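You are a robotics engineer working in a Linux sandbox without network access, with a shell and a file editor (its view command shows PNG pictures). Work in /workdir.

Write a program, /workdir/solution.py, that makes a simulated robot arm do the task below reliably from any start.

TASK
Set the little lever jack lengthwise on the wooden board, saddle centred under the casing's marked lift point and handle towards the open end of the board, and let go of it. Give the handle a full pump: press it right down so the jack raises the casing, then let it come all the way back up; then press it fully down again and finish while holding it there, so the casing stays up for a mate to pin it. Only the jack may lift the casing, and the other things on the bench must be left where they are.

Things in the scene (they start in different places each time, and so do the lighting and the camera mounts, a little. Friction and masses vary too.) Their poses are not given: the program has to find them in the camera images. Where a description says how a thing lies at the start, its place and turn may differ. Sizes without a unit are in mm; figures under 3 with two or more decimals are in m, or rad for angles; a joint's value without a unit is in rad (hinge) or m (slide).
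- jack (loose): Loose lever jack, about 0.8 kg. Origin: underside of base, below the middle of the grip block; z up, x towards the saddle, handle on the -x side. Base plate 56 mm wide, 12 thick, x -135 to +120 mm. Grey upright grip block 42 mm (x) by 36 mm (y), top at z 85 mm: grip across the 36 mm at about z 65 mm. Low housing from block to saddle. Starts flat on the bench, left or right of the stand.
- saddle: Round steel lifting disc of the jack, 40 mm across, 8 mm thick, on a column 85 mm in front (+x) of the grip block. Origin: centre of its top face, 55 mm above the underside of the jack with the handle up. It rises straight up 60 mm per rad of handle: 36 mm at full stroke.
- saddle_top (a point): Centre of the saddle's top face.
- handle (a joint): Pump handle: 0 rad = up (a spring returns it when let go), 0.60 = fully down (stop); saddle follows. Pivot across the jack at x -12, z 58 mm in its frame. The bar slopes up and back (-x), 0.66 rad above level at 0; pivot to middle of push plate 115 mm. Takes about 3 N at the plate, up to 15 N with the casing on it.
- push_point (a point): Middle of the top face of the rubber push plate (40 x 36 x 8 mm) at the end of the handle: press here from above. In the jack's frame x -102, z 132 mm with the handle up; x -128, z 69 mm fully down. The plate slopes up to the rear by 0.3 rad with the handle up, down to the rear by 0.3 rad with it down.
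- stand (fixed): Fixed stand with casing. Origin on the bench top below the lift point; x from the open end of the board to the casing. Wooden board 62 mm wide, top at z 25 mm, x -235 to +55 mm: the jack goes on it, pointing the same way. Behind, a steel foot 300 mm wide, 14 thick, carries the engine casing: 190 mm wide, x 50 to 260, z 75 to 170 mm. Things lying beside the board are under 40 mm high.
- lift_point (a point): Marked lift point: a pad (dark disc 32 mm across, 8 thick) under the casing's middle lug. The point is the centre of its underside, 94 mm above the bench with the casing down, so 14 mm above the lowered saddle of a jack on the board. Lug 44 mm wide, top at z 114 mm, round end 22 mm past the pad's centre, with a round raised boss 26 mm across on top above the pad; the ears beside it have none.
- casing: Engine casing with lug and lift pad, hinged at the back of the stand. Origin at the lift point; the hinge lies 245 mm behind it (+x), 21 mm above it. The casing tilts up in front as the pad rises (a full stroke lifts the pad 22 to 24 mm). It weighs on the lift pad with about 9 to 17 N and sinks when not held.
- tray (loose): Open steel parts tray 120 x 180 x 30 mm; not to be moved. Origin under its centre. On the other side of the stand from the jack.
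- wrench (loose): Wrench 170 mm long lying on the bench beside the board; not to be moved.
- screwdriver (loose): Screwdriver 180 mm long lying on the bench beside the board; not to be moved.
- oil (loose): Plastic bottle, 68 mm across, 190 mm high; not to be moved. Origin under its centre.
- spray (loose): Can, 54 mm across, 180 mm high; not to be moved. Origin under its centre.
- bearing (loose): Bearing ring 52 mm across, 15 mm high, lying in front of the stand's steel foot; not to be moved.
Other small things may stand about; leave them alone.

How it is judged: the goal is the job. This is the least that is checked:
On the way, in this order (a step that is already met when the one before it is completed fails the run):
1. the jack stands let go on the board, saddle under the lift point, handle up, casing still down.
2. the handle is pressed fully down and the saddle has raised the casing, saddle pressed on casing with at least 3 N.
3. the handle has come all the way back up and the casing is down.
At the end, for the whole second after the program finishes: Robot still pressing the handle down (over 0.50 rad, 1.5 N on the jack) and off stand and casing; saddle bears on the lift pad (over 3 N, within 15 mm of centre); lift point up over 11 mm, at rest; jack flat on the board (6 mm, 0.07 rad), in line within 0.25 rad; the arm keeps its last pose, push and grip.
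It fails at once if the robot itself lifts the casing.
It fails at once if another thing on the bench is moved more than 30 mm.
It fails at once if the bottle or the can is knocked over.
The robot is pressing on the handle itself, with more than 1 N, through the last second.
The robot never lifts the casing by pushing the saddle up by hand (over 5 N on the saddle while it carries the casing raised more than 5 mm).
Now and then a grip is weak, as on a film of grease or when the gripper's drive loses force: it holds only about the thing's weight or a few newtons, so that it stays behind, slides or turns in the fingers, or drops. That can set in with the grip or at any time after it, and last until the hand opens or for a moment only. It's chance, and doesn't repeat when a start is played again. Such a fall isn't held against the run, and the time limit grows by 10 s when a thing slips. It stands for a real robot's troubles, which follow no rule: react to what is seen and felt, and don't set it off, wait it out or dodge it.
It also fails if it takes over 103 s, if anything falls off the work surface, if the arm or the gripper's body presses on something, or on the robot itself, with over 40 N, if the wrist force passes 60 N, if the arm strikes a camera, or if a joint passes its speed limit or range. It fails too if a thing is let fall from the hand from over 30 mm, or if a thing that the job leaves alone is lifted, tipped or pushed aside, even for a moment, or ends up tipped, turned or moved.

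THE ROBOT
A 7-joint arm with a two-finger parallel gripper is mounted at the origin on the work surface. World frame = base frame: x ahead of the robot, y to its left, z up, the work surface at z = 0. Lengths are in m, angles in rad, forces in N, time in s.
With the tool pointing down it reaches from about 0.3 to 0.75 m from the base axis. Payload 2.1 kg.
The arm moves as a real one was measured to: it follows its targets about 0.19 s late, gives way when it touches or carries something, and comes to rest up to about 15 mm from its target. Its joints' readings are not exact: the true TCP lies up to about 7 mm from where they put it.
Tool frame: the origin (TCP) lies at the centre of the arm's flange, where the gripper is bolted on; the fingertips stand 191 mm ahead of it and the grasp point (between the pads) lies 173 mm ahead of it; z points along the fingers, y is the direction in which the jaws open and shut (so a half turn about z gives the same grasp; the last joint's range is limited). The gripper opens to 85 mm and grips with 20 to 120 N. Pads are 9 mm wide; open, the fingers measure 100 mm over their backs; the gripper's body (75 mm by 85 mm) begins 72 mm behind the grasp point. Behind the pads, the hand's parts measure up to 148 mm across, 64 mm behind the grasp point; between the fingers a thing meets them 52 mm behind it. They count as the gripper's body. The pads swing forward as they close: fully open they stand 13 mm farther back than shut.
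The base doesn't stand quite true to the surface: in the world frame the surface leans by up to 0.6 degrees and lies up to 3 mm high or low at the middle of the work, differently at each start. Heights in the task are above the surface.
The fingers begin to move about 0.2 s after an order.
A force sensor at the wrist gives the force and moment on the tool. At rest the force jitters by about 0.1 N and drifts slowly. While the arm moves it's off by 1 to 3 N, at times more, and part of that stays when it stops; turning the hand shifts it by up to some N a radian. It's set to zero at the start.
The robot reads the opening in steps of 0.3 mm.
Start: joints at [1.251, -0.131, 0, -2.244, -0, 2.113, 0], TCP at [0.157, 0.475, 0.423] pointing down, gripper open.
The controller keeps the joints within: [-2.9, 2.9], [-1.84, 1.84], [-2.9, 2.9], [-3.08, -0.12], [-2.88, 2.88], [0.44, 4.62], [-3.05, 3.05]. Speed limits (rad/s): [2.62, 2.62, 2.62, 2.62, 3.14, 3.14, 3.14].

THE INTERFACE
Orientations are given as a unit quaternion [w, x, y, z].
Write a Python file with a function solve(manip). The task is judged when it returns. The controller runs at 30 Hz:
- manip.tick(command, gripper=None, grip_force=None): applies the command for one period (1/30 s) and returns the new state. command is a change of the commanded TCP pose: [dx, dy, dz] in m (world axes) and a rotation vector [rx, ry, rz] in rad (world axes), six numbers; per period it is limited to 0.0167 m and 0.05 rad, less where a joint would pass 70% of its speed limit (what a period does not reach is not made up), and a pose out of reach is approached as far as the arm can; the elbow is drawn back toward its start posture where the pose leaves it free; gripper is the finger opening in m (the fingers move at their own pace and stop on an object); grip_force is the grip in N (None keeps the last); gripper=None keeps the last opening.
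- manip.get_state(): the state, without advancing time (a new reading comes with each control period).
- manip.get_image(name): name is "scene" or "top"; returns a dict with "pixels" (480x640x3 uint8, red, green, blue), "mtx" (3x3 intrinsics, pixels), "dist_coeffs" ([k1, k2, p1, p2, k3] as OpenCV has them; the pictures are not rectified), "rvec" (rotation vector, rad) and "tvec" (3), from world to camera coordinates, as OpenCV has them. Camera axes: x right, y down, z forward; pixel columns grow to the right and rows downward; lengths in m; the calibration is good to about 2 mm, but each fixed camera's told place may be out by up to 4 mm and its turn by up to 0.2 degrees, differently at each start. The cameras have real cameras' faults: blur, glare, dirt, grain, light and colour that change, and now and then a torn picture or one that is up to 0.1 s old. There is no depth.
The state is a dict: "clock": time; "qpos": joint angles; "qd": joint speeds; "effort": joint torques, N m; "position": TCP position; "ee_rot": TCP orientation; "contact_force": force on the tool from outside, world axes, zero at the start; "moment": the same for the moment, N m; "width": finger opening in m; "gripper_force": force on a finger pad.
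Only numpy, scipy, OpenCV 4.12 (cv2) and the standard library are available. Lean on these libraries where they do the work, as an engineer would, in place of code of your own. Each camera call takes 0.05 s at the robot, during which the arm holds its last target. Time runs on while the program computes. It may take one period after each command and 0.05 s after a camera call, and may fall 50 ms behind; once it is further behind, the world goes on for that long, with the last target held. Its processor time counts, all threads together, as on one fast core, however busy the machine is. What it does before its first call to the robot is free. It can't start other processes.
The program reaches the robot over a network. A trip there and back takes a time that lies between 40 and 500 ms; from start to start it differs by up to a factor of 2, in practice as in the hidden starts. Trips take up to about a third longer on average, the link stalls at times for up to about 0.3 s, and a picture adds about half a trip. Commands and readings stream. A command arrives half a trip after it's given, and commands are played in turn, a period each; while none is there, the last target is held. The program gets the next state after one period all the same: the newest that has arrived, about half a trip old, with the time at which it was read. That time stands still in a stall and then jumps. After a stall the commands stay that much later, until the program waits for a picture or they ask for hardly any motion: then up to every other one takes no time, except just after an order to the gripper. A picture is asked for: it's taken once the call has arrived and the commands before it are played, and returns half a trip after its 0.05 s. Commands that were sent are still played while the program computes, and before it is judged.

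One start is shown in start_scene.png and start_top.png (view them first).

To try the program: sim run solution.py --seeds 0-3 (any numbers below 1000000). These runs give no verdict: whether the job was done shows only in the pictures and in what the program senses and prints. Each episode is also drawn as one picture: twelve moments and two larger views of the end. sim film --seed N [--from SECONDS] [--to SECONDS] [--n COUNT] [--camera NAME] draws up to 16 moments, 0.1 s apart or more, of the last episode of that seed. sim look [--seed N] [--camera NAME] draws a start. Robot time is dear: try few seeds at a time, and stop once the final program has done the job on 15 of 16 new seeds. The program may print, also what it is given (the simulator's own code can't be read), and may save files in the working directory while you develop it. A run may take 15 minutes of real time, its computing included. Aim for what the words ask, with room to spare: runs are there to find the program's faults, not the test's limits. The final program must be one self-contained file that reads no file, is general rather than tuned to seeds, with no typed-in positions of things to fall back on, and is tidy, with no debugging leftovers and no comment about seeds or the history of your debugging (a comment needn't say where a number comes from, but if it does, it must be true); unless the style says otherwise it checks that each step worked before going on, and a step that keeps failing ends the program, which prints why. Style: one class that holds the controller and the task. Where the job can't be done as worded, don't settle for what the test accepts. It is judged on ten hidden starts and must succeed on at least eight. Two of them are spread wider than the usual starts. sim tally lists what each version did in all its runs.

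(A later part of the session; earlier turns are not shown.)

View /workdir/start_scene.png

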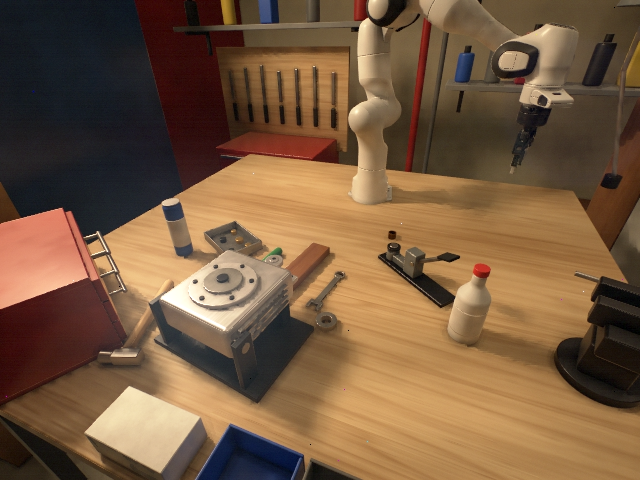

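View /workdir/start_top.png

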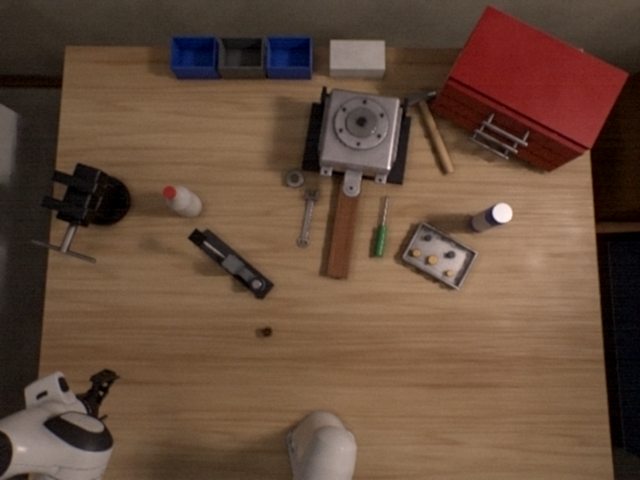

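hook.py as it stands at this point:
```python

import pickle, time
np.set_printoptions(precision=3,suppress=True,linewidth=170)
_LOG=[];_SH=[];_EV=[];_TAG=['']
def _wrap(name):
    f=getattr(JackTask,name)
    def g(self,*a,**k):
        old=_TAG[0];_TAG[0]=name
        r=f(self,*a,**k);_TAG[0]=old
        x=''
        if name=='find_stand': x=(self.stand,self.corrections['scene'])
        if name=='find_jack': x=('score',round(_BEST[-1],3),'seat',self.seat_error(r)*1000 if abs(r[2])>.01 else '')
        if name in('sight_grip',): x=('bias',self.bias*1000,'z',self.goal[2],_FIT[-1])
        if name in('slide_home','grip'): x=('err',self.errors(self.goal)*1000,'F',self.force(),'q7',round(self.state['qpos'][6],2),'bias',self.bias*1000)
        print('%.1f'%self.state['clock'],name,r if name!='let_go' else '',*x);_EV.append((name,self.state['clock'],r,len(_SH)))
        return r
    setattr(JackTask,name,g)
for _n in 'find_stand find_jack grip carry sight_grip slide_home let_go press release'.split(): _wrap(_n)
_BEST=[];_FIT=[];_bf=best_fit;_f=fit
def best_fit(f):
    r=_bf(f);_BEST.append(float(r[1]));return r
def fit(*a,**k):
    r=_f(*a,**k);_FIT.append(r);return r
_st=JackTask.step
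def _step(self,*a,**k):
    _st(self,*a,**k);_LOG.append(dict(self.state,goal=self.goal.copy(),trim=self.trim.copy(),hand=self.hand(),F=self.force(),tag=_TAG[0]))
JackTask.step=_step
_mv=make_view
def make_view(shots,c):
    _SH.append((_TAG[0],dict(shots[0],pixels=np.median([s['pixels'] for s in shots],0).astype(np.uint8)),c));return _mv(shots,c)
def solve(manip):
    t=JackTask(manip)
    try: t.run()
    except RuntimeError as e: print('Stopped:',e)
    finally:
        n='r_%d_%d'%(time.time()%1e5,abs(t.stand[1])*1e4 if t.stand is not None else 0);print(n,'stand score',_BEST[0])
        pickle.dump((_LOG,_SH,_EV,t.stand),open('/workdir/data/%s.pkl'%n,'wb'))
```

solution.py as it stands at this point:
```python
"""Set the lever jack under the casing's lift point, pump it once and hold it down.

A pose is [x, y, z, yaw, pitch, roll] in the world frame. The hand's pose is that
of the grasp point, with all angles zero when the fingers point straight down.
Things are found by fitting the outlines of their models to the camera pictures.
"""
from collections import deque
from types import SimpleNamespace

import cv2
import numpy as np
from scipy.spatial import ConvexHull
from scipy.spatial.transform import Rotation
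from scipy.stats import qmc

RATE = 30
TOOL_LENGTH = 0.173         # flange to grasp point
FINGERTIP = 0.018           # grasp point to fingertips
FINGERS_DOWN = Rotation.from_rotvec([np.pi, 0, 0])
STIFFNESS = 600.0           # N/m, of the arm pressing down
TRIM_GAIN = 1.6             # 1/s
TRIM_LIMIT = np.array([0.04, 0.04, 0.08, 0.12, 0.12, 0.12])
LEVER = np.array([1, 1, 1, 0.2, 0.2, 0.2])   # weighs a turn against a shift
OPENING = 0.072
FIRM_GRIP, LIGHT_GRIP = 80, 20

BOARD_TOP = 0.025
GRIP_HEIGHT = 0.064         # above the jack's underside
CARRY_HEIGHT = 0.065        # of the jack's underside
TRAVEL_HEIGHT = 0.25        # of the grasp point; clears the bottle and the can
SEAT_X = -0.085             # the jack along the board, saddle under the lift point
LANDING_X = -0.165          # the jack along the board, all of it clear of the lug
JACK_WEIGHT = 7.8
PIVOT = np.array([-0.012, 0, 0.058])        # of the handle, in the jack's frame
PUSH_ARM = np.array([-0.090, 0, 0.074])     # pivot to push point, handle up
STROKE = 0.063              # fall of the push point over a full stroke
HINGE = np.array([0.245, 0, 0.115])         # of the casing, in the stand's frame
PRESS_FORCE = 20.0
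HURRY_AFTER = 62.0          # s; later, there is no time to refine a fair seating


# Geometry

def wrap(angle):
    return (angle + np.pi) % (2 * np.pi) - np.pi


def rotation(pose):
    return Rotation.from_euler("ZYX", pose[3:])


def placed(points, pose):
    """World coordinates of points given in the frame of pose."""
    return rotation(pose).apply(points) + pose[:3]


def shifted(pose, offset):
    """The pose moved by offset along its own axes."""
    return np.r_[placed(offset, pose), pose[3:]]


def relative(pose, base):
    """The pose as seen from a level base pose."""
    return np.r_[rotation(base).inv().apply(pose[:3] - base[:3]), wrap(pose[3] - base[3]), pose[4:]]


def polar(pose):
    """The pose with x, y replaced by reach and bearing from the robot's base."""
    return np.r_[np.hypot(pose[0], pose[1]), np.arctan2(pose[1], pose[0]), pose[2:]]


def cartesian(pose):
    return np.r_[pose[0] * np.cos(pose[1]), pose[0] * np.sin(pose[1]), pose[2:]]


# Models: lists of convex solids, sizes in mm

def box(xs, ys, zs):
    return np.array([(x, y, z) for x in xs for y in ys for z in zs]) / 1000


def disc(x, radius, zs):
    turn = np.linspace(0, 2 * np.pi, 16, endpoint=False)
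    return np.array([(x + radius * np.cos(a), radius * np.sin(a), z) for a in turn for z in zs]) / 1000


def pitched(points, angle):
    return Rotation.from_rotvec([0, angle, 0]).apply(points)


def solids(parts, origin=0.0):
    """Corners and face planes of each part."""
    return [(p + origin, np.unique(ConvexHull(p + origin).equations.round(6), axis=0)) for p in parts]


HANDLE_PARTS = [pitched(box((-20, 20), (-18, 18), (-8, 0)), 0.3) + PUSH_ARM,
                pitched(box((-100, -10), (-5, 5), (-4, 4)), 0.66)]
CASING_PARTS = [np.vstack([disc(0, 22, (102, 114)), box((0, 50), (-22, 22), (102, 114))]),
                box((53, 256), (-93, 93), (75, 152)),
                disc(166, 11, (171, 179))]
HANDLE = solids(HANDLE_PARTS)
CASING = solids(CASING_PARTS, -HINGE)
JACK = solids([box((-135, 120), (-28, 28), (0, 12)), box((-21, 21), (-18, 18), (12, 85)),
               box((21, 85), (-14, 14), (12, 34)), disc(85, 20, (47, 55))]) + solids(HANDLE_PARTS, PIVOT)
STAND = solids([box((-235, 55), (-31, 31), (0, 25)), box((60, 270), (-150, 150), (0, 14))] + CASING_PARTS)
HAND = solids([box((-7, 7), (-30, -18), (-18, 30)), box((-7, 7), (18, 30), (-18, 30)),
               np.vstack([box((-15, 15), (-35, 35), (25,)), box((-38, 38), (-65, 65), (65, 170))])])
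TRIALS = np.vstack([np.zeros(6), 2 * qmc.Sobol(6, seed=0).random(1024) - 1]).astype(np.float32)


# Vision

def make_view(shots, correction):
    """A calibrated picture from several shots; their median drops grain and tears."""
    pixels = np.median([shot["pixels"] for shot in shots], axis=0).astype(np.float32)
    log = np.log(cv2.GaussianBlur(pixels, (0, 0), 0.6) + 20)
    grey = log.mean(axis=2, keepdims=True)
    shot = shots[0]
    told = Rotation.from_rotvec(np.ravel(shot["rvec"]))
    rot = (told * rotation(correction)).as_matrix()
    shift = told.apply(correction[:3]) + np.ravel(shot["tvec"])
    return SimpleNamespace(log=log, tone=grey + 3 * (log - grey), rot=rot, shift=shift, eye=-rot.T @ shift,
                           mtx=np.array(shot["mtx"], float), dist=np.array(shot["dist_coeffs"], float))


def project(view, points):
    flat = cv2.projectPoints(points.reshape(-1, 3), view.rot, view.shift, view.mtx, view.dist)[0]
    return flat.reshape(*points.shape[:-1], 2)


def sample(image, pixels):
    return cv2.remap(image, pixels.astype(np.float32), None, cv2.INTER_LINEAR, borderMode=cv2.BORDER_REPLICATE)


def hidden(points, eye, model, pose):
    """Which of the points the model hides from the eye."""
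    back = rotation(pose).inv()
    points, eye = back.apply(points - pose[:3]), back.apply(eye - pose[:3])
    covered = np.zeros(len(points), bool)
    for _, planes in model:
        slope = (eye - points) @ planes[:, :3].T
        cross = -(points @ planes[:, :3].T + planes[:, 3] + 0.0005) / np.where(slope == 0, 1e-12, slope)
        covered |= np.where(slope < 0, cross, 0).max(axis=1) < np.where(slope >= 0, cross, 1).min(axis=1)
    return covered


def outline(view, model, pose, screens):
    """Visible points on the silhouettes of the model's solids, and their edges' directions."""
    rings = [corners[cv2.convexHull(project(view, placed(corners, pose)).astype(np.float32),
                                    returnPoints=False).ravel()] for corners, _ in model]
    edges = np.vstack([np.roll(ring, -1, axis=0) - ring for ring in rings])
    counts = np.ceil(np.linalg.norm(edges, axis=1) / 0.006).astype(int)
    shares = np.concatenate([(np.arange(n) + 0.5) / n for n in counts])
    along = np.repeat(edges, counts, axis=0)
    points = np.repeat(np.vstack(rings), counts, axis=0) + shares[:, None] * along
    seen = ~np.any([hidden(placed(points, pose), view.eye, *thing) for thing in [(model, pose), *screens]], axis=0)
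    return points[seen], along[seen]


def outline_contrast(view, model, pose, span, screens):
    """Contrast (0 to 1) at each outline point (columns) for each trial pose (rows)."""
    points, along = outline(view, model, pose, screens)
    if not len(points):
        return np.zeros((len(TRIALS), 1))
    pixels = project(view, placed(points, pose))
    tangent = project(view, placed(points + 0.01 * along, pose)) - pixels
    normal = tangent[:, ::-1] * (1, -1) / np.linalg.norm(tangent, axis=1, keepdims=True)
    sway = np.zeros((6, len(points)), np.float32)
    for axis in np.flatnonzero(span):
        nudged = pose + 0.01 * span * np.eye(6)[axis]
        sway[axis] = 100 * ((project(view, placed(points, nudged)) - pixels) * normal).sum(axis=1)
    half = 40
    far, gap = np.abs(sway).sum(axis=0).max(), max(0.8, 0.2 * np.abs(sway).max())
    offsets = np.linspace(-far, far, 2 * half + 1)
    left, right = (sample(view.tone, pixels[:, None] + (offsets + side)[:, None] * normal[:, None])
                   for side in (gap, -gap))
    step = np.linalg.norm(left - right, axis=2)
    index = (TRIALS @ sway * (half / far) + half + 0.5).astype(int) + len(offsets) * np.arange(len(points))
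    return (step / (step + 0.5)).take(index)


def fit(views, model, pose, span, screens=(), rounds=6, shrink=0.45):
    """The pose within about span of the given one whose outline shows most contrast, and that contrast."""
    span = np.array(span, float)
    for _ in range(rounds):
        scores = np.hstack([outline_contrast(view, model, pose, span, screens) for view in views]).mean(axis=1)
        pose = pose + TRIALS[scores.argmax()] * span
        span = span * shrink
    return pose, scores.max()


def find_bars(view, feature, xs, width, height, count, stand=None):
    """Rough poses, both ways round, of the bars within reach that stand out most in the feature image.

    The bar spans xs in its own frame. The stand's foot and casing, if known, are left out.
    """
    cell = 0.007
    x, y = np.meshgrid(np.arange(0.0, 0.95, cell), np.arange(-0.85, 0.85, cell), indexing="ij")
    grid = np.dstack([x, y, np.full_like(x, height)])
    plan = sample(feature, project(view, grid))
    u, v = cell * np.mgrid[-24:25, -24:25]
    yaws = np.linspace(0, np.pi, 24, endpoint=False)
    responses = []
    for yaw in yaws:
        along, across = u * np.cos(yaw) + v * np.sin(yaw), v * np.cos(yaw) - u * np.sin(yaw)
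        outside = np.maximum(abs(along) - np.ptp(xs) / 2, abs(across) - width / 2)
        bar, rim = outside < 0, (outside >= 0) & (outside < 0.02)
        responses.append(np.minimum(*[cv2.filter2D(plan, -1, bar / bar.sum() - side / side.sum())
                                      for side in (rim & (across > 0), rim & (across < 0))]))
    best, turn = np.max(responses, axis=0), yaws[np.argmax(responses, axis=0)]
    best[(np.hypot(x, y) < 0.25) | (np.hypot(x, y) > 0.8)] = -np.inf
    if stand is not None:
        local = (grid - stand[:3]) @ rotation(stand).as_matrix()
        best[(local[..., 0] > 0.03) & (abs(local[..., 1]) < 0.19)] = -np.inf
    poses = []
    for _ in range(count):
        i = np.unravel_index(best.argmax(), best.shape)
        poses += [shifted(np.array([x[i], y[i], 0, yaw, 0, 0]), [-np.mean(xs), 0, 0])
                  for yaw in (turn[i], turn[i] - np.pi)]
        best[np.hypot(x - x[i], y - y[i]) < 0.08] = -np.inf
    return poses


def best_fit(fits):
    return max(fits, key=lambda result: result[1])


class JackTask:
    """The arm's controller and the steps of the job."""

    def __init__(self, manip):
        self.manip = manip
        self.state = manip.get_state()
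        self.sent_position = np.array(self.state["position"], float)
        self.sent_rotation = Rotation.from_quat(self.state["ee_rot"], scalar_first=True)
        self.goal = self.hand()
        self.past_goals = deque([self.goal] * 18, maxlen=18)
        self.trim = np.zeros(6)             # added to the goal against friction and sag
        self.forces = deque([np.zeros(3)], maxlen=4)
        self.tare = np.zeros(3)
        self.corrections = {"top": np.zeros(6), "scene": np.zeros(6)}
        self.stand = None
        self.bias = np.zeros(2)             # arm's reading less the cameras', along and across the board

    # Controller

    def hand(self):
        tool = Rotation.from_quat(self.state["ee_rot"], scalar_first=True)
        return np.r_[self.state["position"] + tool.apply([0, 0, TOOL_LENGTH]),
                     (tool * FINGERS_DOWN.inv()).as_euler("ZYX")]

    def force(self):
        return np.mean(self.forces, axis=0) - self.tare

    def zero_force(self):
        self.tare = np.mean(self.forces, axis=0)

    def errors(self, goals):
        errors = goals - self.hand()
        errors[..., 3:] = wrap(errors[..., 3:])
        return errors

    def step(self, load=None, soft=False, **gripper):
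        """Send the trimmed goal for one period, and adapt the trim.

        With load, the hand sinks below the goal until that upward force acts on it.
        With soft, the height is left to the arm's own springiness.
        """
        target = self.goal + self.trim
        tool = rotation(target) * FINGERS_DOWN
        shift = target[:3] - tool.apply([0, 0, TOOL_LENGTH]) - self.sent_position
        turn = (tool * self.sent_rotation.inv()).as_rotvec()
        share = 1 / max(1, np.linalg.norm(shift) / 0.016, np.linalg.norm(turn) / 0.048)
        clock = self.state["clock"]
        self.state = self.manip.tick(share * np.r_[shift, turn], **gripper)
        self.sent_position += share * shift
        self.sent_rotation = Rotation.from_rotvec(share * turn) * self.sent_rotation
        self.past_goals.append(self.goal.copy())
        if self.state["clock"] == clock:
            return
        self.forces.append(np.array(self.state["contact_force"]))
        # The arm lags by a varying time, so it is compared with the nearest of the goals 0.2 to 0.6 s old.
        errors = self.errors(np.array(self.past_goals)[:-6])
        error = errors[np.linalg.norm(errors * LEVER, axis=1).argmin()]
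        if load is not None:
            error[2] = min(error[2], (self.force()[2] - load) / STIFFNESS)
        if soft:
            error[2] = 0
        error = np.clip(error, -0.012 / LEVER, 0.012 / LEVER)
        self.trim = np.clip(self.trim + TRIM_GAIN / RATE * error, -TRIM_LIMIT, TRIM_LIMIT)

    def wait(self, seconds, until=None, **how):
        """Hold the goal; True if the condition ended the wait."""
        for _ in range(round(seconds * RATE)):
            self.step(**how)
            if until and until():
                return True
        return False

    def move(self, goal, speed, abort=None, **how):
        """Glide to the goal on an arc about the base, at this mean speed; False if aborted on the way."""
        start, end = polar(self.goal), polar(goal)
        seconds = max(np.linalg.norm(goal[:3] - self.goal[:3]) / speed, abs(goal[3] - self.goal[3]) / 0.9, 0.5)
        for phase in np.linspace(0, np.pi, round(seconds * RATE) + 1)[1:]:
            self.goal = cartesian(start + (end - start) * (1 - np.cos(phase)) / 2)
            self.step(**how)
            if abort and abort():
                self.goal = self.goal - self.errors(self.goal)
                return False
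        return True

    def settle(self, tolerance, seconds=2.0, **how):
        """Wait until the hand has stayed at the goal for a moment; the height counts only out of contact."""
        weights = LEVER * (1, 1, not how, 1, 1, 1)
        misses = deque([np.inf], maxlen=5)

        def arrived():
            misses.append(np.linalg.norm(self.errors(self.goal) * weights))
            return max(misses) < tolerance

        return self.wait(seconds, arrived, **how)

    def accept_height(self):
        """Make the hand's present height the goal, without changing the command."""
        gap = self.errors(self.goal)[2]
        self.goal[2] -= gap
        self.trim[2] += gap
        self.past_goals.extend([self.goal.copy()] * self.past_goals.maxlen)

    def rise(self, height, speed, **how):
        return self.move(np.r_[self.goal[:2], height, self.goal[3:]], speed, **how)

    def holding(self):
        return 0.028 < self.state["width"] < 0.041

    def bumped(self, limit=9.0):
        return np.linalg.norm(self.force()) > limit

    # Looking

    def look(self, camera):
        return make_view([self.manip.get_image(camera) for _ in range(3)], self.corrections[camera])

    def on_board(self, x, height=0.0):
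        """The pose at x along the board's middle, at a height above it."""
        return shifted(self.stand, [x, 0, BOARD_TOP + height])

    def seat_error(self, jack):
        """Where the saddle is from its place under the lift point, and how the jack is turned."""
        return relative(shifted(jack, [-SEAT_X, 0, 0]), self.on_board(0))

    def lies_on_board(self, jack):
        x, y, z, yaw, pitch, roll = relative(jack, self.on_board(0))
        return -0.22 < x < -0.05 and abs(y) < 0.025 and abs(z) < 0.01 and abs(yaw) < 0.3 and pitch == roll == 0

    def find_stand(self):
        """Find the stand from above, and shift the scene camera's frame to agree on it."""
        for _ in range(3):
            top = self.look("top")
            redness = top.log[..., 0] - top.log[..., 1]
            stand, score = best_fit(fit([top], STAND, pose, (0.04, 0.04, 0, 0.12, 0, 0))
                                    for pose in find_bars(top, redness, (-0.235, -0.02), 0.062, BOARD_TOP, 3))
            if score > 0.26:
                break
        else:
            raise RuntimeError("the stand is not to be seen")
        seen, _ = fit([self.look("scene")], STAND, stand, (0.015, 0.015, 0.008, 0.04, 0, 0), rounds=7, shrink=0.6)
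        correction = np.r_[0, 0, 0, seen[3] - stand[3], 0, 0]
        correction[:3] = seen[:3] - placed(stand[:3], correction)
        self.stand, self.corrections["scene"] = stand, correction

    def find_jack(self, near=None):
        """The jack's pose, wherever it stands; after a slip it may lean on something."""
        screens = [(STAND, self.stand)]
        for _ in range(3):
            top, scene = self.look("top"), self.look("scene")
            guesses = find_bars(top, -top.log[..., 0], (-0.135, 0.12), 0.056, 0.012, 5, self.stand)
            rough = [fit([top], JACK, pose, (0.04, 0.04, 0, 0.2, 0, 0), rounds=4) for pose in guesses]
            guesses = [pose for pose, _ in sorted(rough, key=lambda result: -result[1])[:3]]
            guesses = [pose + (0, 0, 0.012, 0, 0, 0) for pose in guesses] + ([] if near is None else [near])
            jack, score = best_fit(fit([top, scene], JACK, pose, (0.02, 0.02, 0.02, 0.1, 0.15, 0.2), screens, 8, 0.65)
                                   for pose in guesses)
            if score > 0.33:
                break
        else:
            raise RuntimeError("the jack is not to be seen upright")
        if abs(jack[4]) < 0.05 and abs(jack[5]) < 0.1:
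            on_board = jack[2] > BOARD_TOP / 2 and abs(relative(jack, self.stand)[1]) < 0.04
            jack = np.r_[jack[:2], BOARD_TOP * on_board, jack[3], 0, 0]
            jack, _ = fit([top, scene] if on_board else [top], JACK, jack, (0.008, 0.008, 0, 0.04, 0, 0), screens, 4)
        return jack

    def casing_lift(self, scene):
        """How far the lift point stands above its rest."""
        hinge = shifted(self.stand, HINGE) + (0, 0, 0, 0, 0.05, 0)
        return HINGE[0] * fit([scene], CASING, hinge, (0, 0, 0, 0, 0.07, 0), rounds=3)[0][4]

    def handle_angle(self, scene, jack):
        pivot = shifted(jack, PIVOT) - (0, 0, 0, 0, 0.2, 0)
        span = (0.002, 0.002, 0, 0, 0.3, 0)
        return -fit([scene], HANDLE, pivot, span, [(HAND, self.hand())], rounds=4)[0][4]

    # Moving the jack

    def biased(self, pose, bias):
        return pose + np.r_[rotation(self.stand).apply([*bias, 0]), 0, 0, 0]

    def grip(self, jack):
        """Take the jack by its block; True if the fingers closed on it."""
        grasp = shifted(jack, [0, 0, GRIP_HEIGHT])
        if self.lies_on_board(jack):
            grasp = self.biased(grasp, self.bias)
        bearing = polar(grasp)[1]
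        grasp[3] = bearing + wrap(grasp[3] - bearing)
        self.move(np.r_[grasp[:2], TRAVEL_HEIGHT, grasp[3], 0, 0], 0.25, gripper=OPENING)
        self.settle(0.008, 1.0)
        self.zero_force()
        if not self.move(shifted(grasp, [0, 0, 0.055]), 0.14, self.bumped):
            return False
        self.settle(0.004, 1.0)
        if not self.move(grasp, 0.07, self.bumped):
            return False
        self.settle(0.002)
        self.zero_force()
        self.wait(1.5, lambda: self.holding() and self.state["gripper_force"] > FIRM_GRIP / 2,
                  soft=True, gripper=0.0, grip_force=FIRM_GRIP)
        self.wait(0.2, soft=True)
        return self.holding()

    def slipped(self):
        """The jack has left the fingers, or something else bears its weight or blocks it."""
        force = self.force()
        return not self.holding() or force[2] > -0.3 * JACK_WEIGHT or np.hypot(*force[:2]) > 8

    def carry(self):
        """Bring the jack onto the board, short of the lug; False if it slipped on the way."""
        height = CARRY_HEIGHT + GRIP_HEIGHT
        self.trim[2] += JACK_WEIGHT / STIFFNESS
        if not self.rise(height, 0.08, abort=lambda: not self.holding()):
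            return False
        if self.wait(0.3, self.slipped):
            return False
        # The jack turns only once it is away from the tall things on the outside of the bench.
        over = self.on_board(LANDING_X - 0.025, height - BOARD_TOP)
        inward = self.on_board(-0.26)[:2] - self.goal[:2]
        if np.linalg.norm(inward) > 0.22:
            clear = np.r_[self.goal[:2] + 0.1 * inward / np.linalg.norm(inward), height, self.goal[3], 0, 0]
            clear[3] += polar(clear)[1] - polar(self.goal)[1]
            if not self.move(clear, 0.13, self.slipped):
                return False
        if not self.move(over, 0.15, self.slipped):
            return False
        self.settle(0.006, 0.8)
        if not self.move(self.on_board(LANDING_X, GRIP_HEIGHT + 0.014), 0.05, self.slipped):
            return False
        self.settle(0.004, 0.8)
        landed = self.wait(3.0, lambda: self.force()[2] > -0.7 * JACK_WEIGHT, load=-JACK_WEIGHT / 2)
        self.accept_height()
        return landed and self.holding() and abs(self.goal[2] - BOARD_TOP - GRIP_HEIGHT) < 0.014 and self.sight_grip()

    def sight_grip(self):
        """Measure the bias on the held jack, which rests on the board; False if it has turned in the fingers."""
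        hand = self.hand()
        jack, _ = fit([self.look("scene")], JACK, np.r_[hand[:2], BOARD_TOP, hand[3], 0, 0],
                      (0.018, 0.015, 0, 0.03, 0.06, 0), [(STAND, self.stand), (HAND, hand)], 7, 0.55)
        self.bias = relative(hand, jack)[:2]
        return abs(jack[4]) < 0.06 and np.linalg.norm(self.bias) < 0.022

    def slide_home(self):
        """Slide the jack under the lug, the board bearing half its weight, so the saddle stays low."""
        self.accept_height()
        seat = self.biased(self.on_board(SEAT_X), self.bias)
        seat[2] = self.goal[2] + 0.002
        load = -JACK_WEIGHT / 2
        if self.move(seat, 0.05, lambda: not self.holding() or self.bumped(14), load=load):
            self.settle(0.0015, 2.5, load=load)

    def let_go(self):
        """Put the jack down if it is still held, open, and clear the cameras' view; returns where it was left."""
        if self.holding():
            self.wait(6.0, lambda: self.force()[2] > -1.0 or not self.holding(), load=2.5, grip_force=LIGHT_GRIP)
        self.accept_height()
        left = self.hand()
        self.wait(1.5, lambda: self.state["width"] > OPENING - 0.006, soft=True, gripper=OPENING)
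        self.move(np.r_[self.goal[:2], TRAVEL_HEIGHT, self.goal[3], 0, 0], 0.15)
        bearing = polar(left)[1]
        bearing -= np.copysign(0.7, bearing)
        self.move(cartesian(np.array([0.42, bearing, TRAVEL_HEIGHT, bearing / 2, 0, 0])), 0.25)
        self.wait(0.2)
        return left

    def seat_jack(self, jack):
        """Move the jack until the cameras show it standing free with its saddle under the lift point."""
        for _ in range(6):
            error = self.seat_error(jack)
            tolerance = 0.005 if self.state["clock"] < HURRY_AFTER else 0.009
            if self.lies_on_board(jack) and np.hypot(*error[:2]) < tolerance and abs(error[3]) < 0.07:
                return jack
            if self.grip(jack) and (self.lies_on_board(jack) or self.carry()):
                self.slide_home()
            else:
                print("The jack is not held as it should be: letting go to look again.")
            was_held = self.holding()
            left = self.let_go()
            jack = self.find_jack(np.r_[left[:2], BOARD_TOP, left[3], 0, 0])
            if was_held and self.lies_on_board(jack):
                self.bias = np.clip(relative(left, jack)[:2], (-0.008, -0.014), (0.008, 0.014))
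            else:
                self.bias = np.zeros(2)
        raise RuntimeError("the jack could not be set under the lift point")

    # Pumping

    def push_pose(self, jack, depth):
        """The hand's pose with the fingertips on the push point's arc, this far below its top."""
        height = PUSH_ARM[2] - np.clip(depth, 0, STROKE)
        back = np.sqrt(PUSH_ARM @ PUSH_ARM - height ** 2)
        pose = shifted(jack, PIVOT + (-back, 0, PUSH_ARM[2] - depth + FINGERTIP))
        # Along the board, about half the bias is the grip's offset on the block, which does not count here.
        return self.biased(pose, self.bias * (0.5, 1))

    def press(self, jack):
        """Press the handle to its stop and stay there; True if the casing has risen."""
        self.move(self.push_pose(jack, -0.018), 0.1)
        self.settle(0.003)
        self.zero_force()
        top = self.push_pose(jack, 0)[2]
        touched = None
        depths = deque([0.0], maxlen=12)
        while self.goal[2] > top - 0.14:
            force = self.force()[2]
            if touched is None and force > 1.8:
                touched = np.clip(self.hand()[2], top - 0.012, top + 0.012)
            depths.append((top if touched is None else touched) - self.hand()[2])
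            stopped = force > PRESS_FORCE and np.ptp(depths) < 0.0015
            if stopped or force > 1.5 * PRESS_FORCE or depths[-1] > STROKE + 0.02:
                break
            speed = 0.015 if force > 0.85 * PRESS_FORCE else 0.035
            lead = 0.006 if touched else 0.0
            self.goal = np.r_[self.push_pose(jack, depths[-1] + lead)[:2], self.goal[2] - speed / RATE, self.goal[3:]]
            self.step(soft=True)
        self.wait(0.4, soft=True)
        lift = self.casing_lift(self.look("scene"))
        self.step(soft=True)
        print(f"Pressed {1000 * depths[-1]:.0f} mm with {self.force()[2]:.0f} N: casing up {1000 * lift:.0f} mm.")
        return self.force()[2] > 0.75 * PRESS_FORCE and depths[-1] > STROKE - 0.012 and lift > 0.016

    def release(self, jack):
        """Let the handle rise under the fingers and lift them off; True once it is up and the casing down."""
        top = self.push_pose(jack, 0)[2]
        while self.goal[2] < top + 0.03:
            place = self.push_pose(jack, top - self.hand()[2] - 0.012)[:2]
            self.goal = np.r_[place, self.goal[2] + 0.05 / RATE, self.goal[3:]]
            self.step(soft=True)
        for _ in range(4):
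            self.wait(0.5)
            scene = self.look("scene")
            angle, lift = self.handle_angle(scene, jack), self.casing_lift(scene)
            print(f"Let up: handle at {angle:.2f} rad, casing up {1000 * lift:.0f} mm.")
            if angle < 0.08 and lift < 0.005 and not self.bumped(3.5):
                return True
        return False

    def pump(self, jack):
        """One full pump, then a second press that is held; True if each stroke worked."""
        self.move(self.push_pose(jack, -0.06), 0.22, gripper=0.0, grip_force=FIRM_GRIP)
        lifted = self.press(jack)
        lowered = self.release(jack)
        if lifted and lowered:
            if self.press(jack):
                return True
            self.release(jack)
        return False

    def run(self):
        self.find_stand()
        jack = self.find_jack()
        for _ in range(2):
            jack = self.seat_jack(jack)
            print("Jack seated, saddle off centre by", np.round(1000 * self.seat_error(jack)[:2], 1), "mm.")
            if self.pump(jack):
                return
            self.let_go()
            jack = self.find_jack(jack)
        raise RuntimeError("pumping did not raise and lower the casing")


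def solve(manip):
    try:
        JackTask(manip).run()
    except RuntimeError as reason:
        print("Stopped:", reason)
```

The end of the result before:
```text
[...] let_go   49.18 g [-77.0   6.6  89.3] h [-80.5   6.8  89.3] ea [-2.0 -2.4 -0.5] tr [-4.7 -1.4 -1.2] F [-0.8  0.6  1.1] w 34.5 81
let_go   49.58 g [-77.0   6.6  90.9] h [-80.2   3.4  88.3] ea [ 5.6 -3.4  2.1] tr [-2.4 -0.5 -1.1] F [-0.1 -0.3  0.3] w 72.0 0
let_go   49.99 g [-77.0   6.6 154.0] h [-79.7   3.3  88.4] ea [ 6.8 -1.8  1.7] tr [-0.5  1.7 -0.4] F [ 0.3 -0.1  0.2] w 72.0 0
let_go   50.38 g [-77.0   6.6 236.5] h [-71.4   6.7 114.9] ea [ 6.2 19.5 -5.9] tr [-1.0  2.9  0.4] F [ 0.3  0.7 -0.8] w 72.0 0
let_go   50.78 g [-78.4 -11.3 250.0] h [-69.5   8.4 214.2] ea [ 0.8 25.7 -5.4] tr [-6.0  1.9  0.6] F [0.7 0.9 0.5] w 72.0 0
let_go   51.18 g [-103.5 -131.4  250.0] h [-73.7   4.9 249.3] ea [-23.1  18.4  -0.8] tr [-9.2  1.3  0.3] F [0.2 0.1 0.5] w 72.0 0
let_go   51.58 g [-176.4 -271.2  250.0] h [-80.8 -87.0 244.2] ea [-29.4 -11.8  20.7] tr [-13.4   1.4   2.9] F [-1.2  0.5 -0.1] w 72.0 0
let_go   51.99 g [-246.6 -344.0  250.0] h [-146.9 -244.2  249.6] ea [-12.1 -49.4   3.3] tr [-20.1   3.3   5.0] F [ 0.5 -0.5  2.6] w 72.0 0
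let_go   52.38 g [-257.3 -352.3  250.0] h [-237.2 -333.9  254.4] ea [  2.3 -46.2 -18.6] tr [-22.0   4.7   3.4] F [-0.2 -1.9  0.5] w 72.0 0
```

```bash
cd /workdir; cat > t6.py <<'E'
from solution import *
import pickle,glob
np.set_printoptions(precision=2,suppress=True,linewidth=170)
for f in sorted(glob.glob('data/r_*')):
    L,SH,EV,S=pickle.load(open(f,'rb'))
    A=[];B=[]
    for i in range(20,len(L)):
        l=L[i]
        if l['tag'] in('press','release') and l['F'][2]>2:
            c=np.mean([k['goal']+k['trim'] for k in L[i-12:i-5]],0)
            az=polar(l['hand'])[1];R=Rotation.from_euler('z',-az)
            d=R.apply(c[:3]-l['hand'][:3])*1e3
            a=R.apply((rotation(c)*rotation(l['hand']).inv()).as_rotvec())*1e3
            A.append([d[0],d[2],1 if l['tag']=='press' else -1]);B.append(R.apply(l['F'])[[0,2]])
    A,B=np.array(A),np.array(B);x=np.linalg.lstsq(A,B,rcond=None)[0]
    print(f,polar(l['hand'])[0].round(2),x.T.ravel(),'res',(A@x-B).std(0),'kappa',x[1,0]/x[0,0])
E
python3 t6.py
```

```text
data/r_19701_781.pkl 0.42 [-0.43  0.38  1.57  0.52 -0.86 -3.63] res [1.34 2.91] kappa -0.8902340934295828
data/r_19703_389.pkl 0.45 [-0.71  0.27  1.07  0.71 -0.69 -2.66] res [1.37 2.46] kappa -0.3780557822213526
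data/r_19773_1291.pkl 0.5 [-0.41  0.29  1.52  0.39 -0.67 -2.7 ] res [1.04 2.35] kappa -0.7125190028868537
data/r_19864_772.pkl 0.51 [-0.56  0.2   0.38  0.48 -0.53 -0.61] res [1.18 2.29] kappa -0.3570797899369578
```

```bash
cd /workdir; python3 - <<'E'
s=open('solution.py').read()
def rep(a,b,n=1):
    global s
    assert s.count(a)==n,(a,s.count(a))
    s=s.replace(a,b)
rep("""STIFFNESS = 600.0           # N/m, of the arm pressing down
TRIM_GAIN = 1.6             # 1/s
""","""STIFFNESS = 500.0           # N/m, of the arm at the fingers
COUPLING = 0.4              # pressing down pushes outward, unless the target moves in by this share of its sinking
TRIM_P, TRIM_I = 0.4, 1.7   # gains of the trim; the integral one in 1/s
""")
rep("PRESS_FORCE = 20.0","PRESS_MARGIN = 4.0          # N on the handle's stop, beyond what the casing takes\nPRESS_LIMIT = 26.0")
rep("""        self.forces = deque""","""        self.error = np.zeros(6)
        self.forces = deque""")
rep("""        self.bias = np.zeros(2)             # arm's reading less the cameras', along and across the board
""","""        # Both along and across the board: what the arm reads less what the cameras show,
        # and where the arm reads the hand to be from the jack it holds.
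        self.bias = np.zeros(2)
        self.hold = np.zeros(2)
""")
rep("""    def zero_force(self):
        self.tare = np.mean(self.forces, axis=0)
""","""    def zero_force(self, weight=0.0):
        \"\"\"Set the force sensor while nothing but this weight acts on the hand.\"\"\"
        self.tare = np.mean(self.forces, axis=0) + (0, 0, weight)
""")
rep("With soft, the height is left to the arm's own springiness.","With soft, it yields to sideways forces and its height is left to the arm's springiness.")
rep("""        if load is not None:
            error[2] = min(error[2], (self.force()[2] - load) / STIFFNESS)
        if soft:
            error[2] = 0
        error = np.clip(error, -0.012 / LEVER, 0.012 / LEVER)
        self.trim = np.clip(self.trim + TRIM_GAIN / RATE * error, -TRIM_LIMIT, TRIM_LIMIT)
""","""        if load is not None:
            error[2] = min(error[2], (self.force()[2] - load) / STIFFNESS)
        elif soft:
            error[2] = 0
        if soft:
            error[:2] = self.force()[:2] / STIFFNESS
        change = 0.4 * (np.clip(error, -0.012 / LEVER, 0.012 / LEVER) - self.error)
        self.error += change
        self.trim = np.clip(self.trim + TRIM_P * change + TRIM_I / RATE * self.error, -TRIM_LIMIT, TRIM_LIMIT)
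""")
rep("weights = LEVER * (1, 1, not how, 1, 1, 1)","weights = LEVER * (1, 1, not how, 0.5, 0.5, 0.5)")
rep("""        self.settle(0.002)
        self.zero_force()
""","""        self.settle(0.0025, 1.5)
        self.zero_force()
        self.hold = np.array([relative(self.hand(), jack)[0], self.bias[1]])
""")
rep("""        self.settle(0.004, 0.8)
        landed""","""        self.settle(0.004, 0.8)
        if self.slipped():
            return False
        self.zero_force(JACK_WEIGHT)
        landed""")
rep("""        self.bias = relative(hand, jack)[:2]
        return abs(jack[4]) < 0.06 and np.linalg.norm(self.bias) < 0.022
""","""        self.hold = relative(hand, jack)[:2]
        if abs(jack[4]) > 0.06 or np.linalg.norm(self.hold) > 0.026:
            return False
        # Along the board the hold has two like parts: the bias here, and the bias where the jack was taken.
        self.bias = np.clip(self.hold * (0.5, 1), (-0.008, -0.014), (0.008, 0.014))
        return True
""")
rep("Measure the bias on the held jack, which","Measure the hold on the jack, which")
a=s.index("        seat = self.biased(self.on_board(SEAT_X), self.bias)");b=s.index("    def let_go")
s=s[:a]+'''        seat = self.biased(self.on_board(SEAT_X), self.hold)
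        seat[2] = self.goal[2] + 0.002
        load = -JACK_WEIGHT / 2
        # A short shift would end in the joints' friction, so it is given a run-up.
        run_up = [shifted(seat, [-0.03, 0, 0])] if relative(self.goal, seat)[0] > -0.025 else []
        if all(self.move(pose, 0.045, lambda: not self.holding() or self.bumped(14), load=load)
               for pose in run_up + [seat]):
            self.settle(0.002, 2.0, load=load)

'''+s[b:]
rep("""not self.holding(), load=2.5, grip_force=LIGHT_GRIP)""","""not self.holding(),
                      load=2.5, soft=True, grip_force=LIGHT_GRIP)""")
a=s.index("            if self.grip(jack) and (");b=s.index("        raise RuntimeError(\"the jack could not")
s=s[:a]+'''            if self.grip(jack) and (self.lies_on_board(jack) or self.carry()):
                self.slide_home()
            else:
                print("The jack is not held as it should be: letting go to look again.")
            was_held = self.holding()
            left = self.let_go()
            jack = self.find_jack(np.r_[left[:2], BOARD_TOP, left[3], 0, 0])
            if was_held and self.lies_on_board(jack):
                self.bias[1] = np.clip(relative(left, jack)[1], -0.014, 0.014)
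'''+s[b:]
a=s.index("        pose = shifted(jack, PIVOT + (-back");b=s.index("    def pump")
s=s[:a]+'''        return self.biased(shifted(jack, PIVOT + (-back, 0, PUSH_ARM[2] - depth + FINGERTIP)), self.bias)

    def follow_handle(self, jack, top, speed):
        """One period of raising (or lowering) the goal while the fingers keep to the push plate."""
        height, hand = self.goal[2] + speed / RATE, self.hand()
        touching = self.force()[2] > 1.5
        goal = polar(self.push_pose(jack, top - hand[2]))
        goal[0] -= COUPLING * max(hand[2] - height, 0) * touching
        self.goal = cartesian(np.r_[goal[:2], height, goal[3:]])
        self.step(soft=touching)

    def press(self, jack):
        """Press the handle to its stop and stay there; True if the casing has risen."""
        self.move(self.push_pose(jack, -0.018), 0.1)
        self.settle(0.003)
        self.zero_force()
        top = self.push_pose(jack, 0)[2]
        touched, load = False, 0.0
        heights = deque([self.hand()[2]], maxlen=12)
        while self.goal[2] > top - 0.16:
            force = self.force()[2]
            heights.append(self.hand()[2])
            if not touched and force > 1.8:
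                touched, top = True, np.clip(heights[-1], top - 0.012, top + 0.012)
            depth = top - heights[-1]
            late = depth > STROKE - 0.015
            if not late:
                load = force
            stopped = late and force > load + PRESS_MARGIN and np.ptp(heights) < 0.0015
            if stopped or force > PRESS_LIMIT or depth > STROKE + 0.02:
                break
            self.follow_handle(jack, top, -0.018 if late else -0.035)
        self.wait(0.4, soft=True)
        lift = self.casing_lift(self.look("scene"))
        self.step(soft=True)
        print(f"Pressed {1000 * depth:.0f} mm with {self.force()[2]:.0f} N: casing up {1000 * lift:.0f} mm.")
        return late and self.force()[2] > load + PRESS_MARGIN / 2 and lift > 0.016

    def release(self, jack):
        """Let the handle rise under the fingers and lift them off.

        Returns the jack's pose once the handle is up and the casing down; None if not, or if the jack has crept.
        """
        top = self.push_pose(jack, 0)[2]
        while self.goal[2] < top + 0.025:
            self.follow_handle(jack, top, 0.045)
        for _ in range(3):
            self.wait(0.6)
            scene = self.look("scene")
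            seen, _ = fit([scene], JACK, jack, (0.015, 0.015, 0, 0.03, 0, 0),
                          [(STAND, self.stand), (HAND, self.hand())], 5)
            angle, lift = self.handle_angle(scene, seen), self.casing_lift(scene)
            miss = np.hypot(*self.seat_error(seen)[:2])
            print(f"Let up: handle at {angle:.2f} rad, casing up {1000 * lift:.0f} mm, saddle {1000 * miss:.0f} mm off.")
            if angle < 0.08 and lift < 0.005 and miss < 0.011 and not self.bumped(3.5):
                return True
        return False

'''+s[b:]
rep('''lift them off.

        Returns the jack's pose once the handle is up and the casing down; None if not, or if the jack has crept.
        """''','''lift them off.

        True once the handle is up, the casing down and the saddle still under the lift point.
        """''')
open('solution.py','w').write(s)
E
sed -i "s/x=('bias',self.bias\*1000,'z'/x=('hold',self.hold*1000,'z'/; s/'bias',self.bias\*1000)/'bias',self.bias*1000,'hold',self.hold*1000)/" hook.py
cat solution.py hook.py > dev.py
cat solution.py > gap.py; cat >> gap.py <<'E'
def solve(manip):
    np.set_printoptions(precision=3,suppress=True,linewidth=170)
    t=JackTask(manip)
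    for b,r,sg in((0.55,0.55,1),(-0.6,0.55,1),(-0.6,0.55,-1),(0.55,0.55,-1)):
        t.move(cartesian(np.array([r,b,.25,b+sg*np.pi,0,0])),.25); t.settle(.003,3)
        print(t.state['clock'],t.errors(t.goal),t.trim,t.state['qpos'],t.force())
E
sim run gap.py --seeds 0 & sleep 100; wait; sim run dev.py --seeds 4,8,9
```

```text
seed 0: ran (22.15 s)
  peaks (forces smoothed over 0.04 s; joint_speed as a share of its limit): {'wrist_N': 1.04, 'joint_speed': 0.69}
  printed:
    5.4167 [-0.001 -0.001 -0.002  0.001 -0.     0.004] [ 0.009 -0.023  0.003  0.12  -0.021  0.01 ] [-0.883  0.134  1.47  -2.064 -0.149  2.073 -3.033] [-1.287 -1.948 -0.095]
    9.05 [ 0.002 -0.001  0.001 -0.007  0.005 -0.003] [ 0.014 -0.017  0.002  0.092 -0.002 -0.008] [-2.053  0.137  1.492 -2.072 -0.159  2.073 -3.033] [-1.766 -0.953  0.136]
    18.0167 [-0.001  0.002  0.001  0.001 -0.011 -0.001] [ 0.014 -0.019  0.002  0.033 -0.008  0.005] [-2.271 -0.19   1.619 -2.076  0.218  2.087  2.984] [-1.632 -0.199  0.072]
    20.7083 [ 0.001 -0.002 -0.001 -0.    -0.    -0.003] [ 0.01  -0.018  0.004  0.042 -0.02  -0.004] [-1.12  -0.237  1.607 -2.062  0.265  2.056  2.954] [-1.243 -1.607 -0.413]
seed 0 drawn, picture: /workdir/pics/film_15_0.png
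1 run
seed 4: ran (49.63 s, 2.23 s of it while the program computed)
  peaks (forces smoothed over 0.04 s; joint_speed as a share of its limit): {'wrist_N': 23.83, 'joint_speed': 0.35}
  printed:
    0.0 find_stand None [ 0.701  0.077  0.    -0.213  0.     0.   ] [ 0.002 -0.008 -0.002  0.011  0.     0.   ]
    0.0 find_jack [ 0.489 -0.398  0.     0.821  0.     0.   ] score 0.509 seat 
    12.1 grip True err [-3.215  3.114 -1.488  0.746 -0.211 10.886] F [ 0.278 -0.427  2.329] q7 -1.54 bias [0. 0.] hold [-0.04  0.  ]
    20.9 sight_grip True hold [6.633 6.49 ] z 0.0893375947173444 (array([ 0.533,  0.108,  0.025, -0.223,  0.018,  0.   ]), np.float32(0.38661227))
    20.9 carry True
    23.8 slide_home None err [-0.967 -1.126  1.53  -0.364  4.411 -1.038] F [-0.508 -0.058 -3.103] q7 0.38 bias [3.316 6.49 ] hold [6.633 6.49 ]
    27.7 let_go 
    27.7 find_jack [ 0.622  0.096  0.025 -0.209  0.     0.   ] score 0.481 seat [3.954 1.839 0.    4.242 0.    0.   ]
    Jack seated, saddle off centre by [4.  1.8] mm.
    Pressed 66 mm with 20 N: casing up 26 mm.
    38.1 press True
    Let up: handle at 0.01 rad, casing up -0 mm, saddle 1 mm off.
    41.5 release True
    Pressed 69 mm with 20 N: casing up 26 mm.
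    48.2 press True
    r_20201_772 stand score 0.4320117235183716
seed 8: ran (55.93 s, 3.46 s of it while the program computed)
  peaks (forces smoothed over 0.04 s; joint_speed as a share of its limit): {'wrist_N': 21.79, 'joint_speed': 0.47}
  printed:
    0.0 find_stand None [ 0.711 -0.05   0.     0.149  0.     0.   ] [ 0.001  0.006 -0.007 -0.008  0.     0.   ]
    0.0 find_jack [0.385 0.226 0.    1.938 0.    0.   ] score 0.575 seat 
    8.8 grip True err [-2.317 -1.054 -2.359  1.059  3.235  8.373] F [-0.398 -0.644  3.148] q7 -1.42 bias [0. 0.] hold [-0.525  0.   ]
    16.3 sight_grip False hold [6.473 6.204] z 0.09198103036760102 (array([ 0.541, -0.082,  0.025,  0.14 ,  0.074,  0.   ]), np.float32(0.410391))
    16.3 carry False
    The jack is not held as it should be: letting go to look again.
    20.6 let_go 
    20.6 find_jack [ 0.549 -0.078  0.025  0.156  0.     0.   ] score 0.458 seat [-80.02   -3.092   0.      7.15    0.      0.   ]
    29.0 grip True err [-0.042 -0.795 -0.678  0.079  3.758 -4.122] F [-0.224 -0.175  0.975] q7 -0.31 bias [0.    2.618] hold [-0.584  2.618]
    31.3 slide_home None err [-0.448  0.429  1.813 -0.706  3.182 -1.48 ] F [-0.924 -0.181 -0.665] q7 -0.25 bias [0.    2.618] hold [-0.584  2.618]
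    34.9 let_go 
    34.9 find_jack [ 0.63  -0.063  0.025  0.151  0.     0.   ] score 0.475 seat [ 2.26  -0.505  0.     2.095  0.     0.   ]
    Jack seated, saddle off centre by [ 2.3 -0.5] mm.
    Pressed 67 mm with 21 N: casing up 23 mm.
    45.1 press True
    Let up: handle at -0.01 rad, casing up 0 mm, saddle 4 mm off.
    48.4 release True
    Pressed 68 mm with 19 N: casing up 23 mm.
    54.5 press True
    r_20223_495 stand score 0.46089160442352295
seed 9: ran (74.46 s, 4.39 s of it while the program computed)
  peaks (forces smoothed over 0.04 s; joint_speed as a share of its limit): {'wrist_N': 24.77, 'joint_speed': 0.32}
  printed:
    0.0 find_stand None [ 0.718 -0.001  0.     0.134  0.     0.   ] [-0.008 -0.006 -0.009  0.005  0.     0.   ]
    0.0 find_jack [0.426 0.341 0.    1.192 0.    0.   ] score 0.443 seat 
    10.1 grip True err [ 1.114 -2.146 -0.823 -3.053  5.538 -5.671] F [-0.774 -0.359  1.241] q7 -0.55 bias [0. 0.] hold [-0.455  0.   ]
    10.9 carry False
    The jack is not held as it should be: letting go to look again.
    14.2 let_go 
    14.2 find_jack [0.429 0.342 0.    1.223 0.    0.   ] score 0.447 seat 
    22.8 grip True err [-0.061 -0.083 -2.249 -0.2    2.225  3.538] F [-0.498 -0.577  0.926] q7 -0.54 bias [0. 0.] hold [-1.091  0.   ]
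    23.6 carry False
    The jack is not held as it should be: letting go to look again.
    27.1 let_go 
    27.1 find_jack [0.44  0.341 0.    1.241 0.    0.   ] score 0.444 seat 
    36.0 grip True err [-0.334 -0.268 -0.874 -1.893 -0.273  3.856] F [-1.105  0.006  1.602] q7 -0.57 bias [0. 0.] hold [-1.252  0.   ]
    43.6 sight_grip True hold [4.346 0.851] z 0.09099358703695007 (array([ 0.553, -0.023,  0.025,  0.135,  0.008,  0.   ]), np.float32(0.64327013))
    43.6 carry True
    46.9 slide_home None err [0.635 1.046 2.4   0.247 4.147 1.238] F [-0.638 -0.02  -3.827] q7 -0.17 bias [2.173 0.851] hold [4.346 0.851]
    50.8 let_go 
    50.8 find_jack [ 0.636 -0.012  0.025  0.147  0.     0.   ] score 0.538 seat [ 2.049  1.303  0.    12.401  0.     0.   ]
    Jack seated, saddle off centre by [2.  1.3] mm.
    Pressed 68 mm with 22 N: casing up 26 mm.
    61.7 press True
    Let up: handle at 0.02 rad, casing up 0 mm, saddle 4 mm off.
    65.2 release True
    Pressed 63 mm with 24 N: casing up 26 mm.
    73.0 press True
    r_20284_10 stand score 0.4180767834186554
seed 4 drawn, picture: /workdir/pics/film_18_4.png
seed 8 drawn, picture: /workdir/pics/film_18_8.png
seed 9 drawn, picture: /workdir/pics/film_18_9.png
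3 run
```

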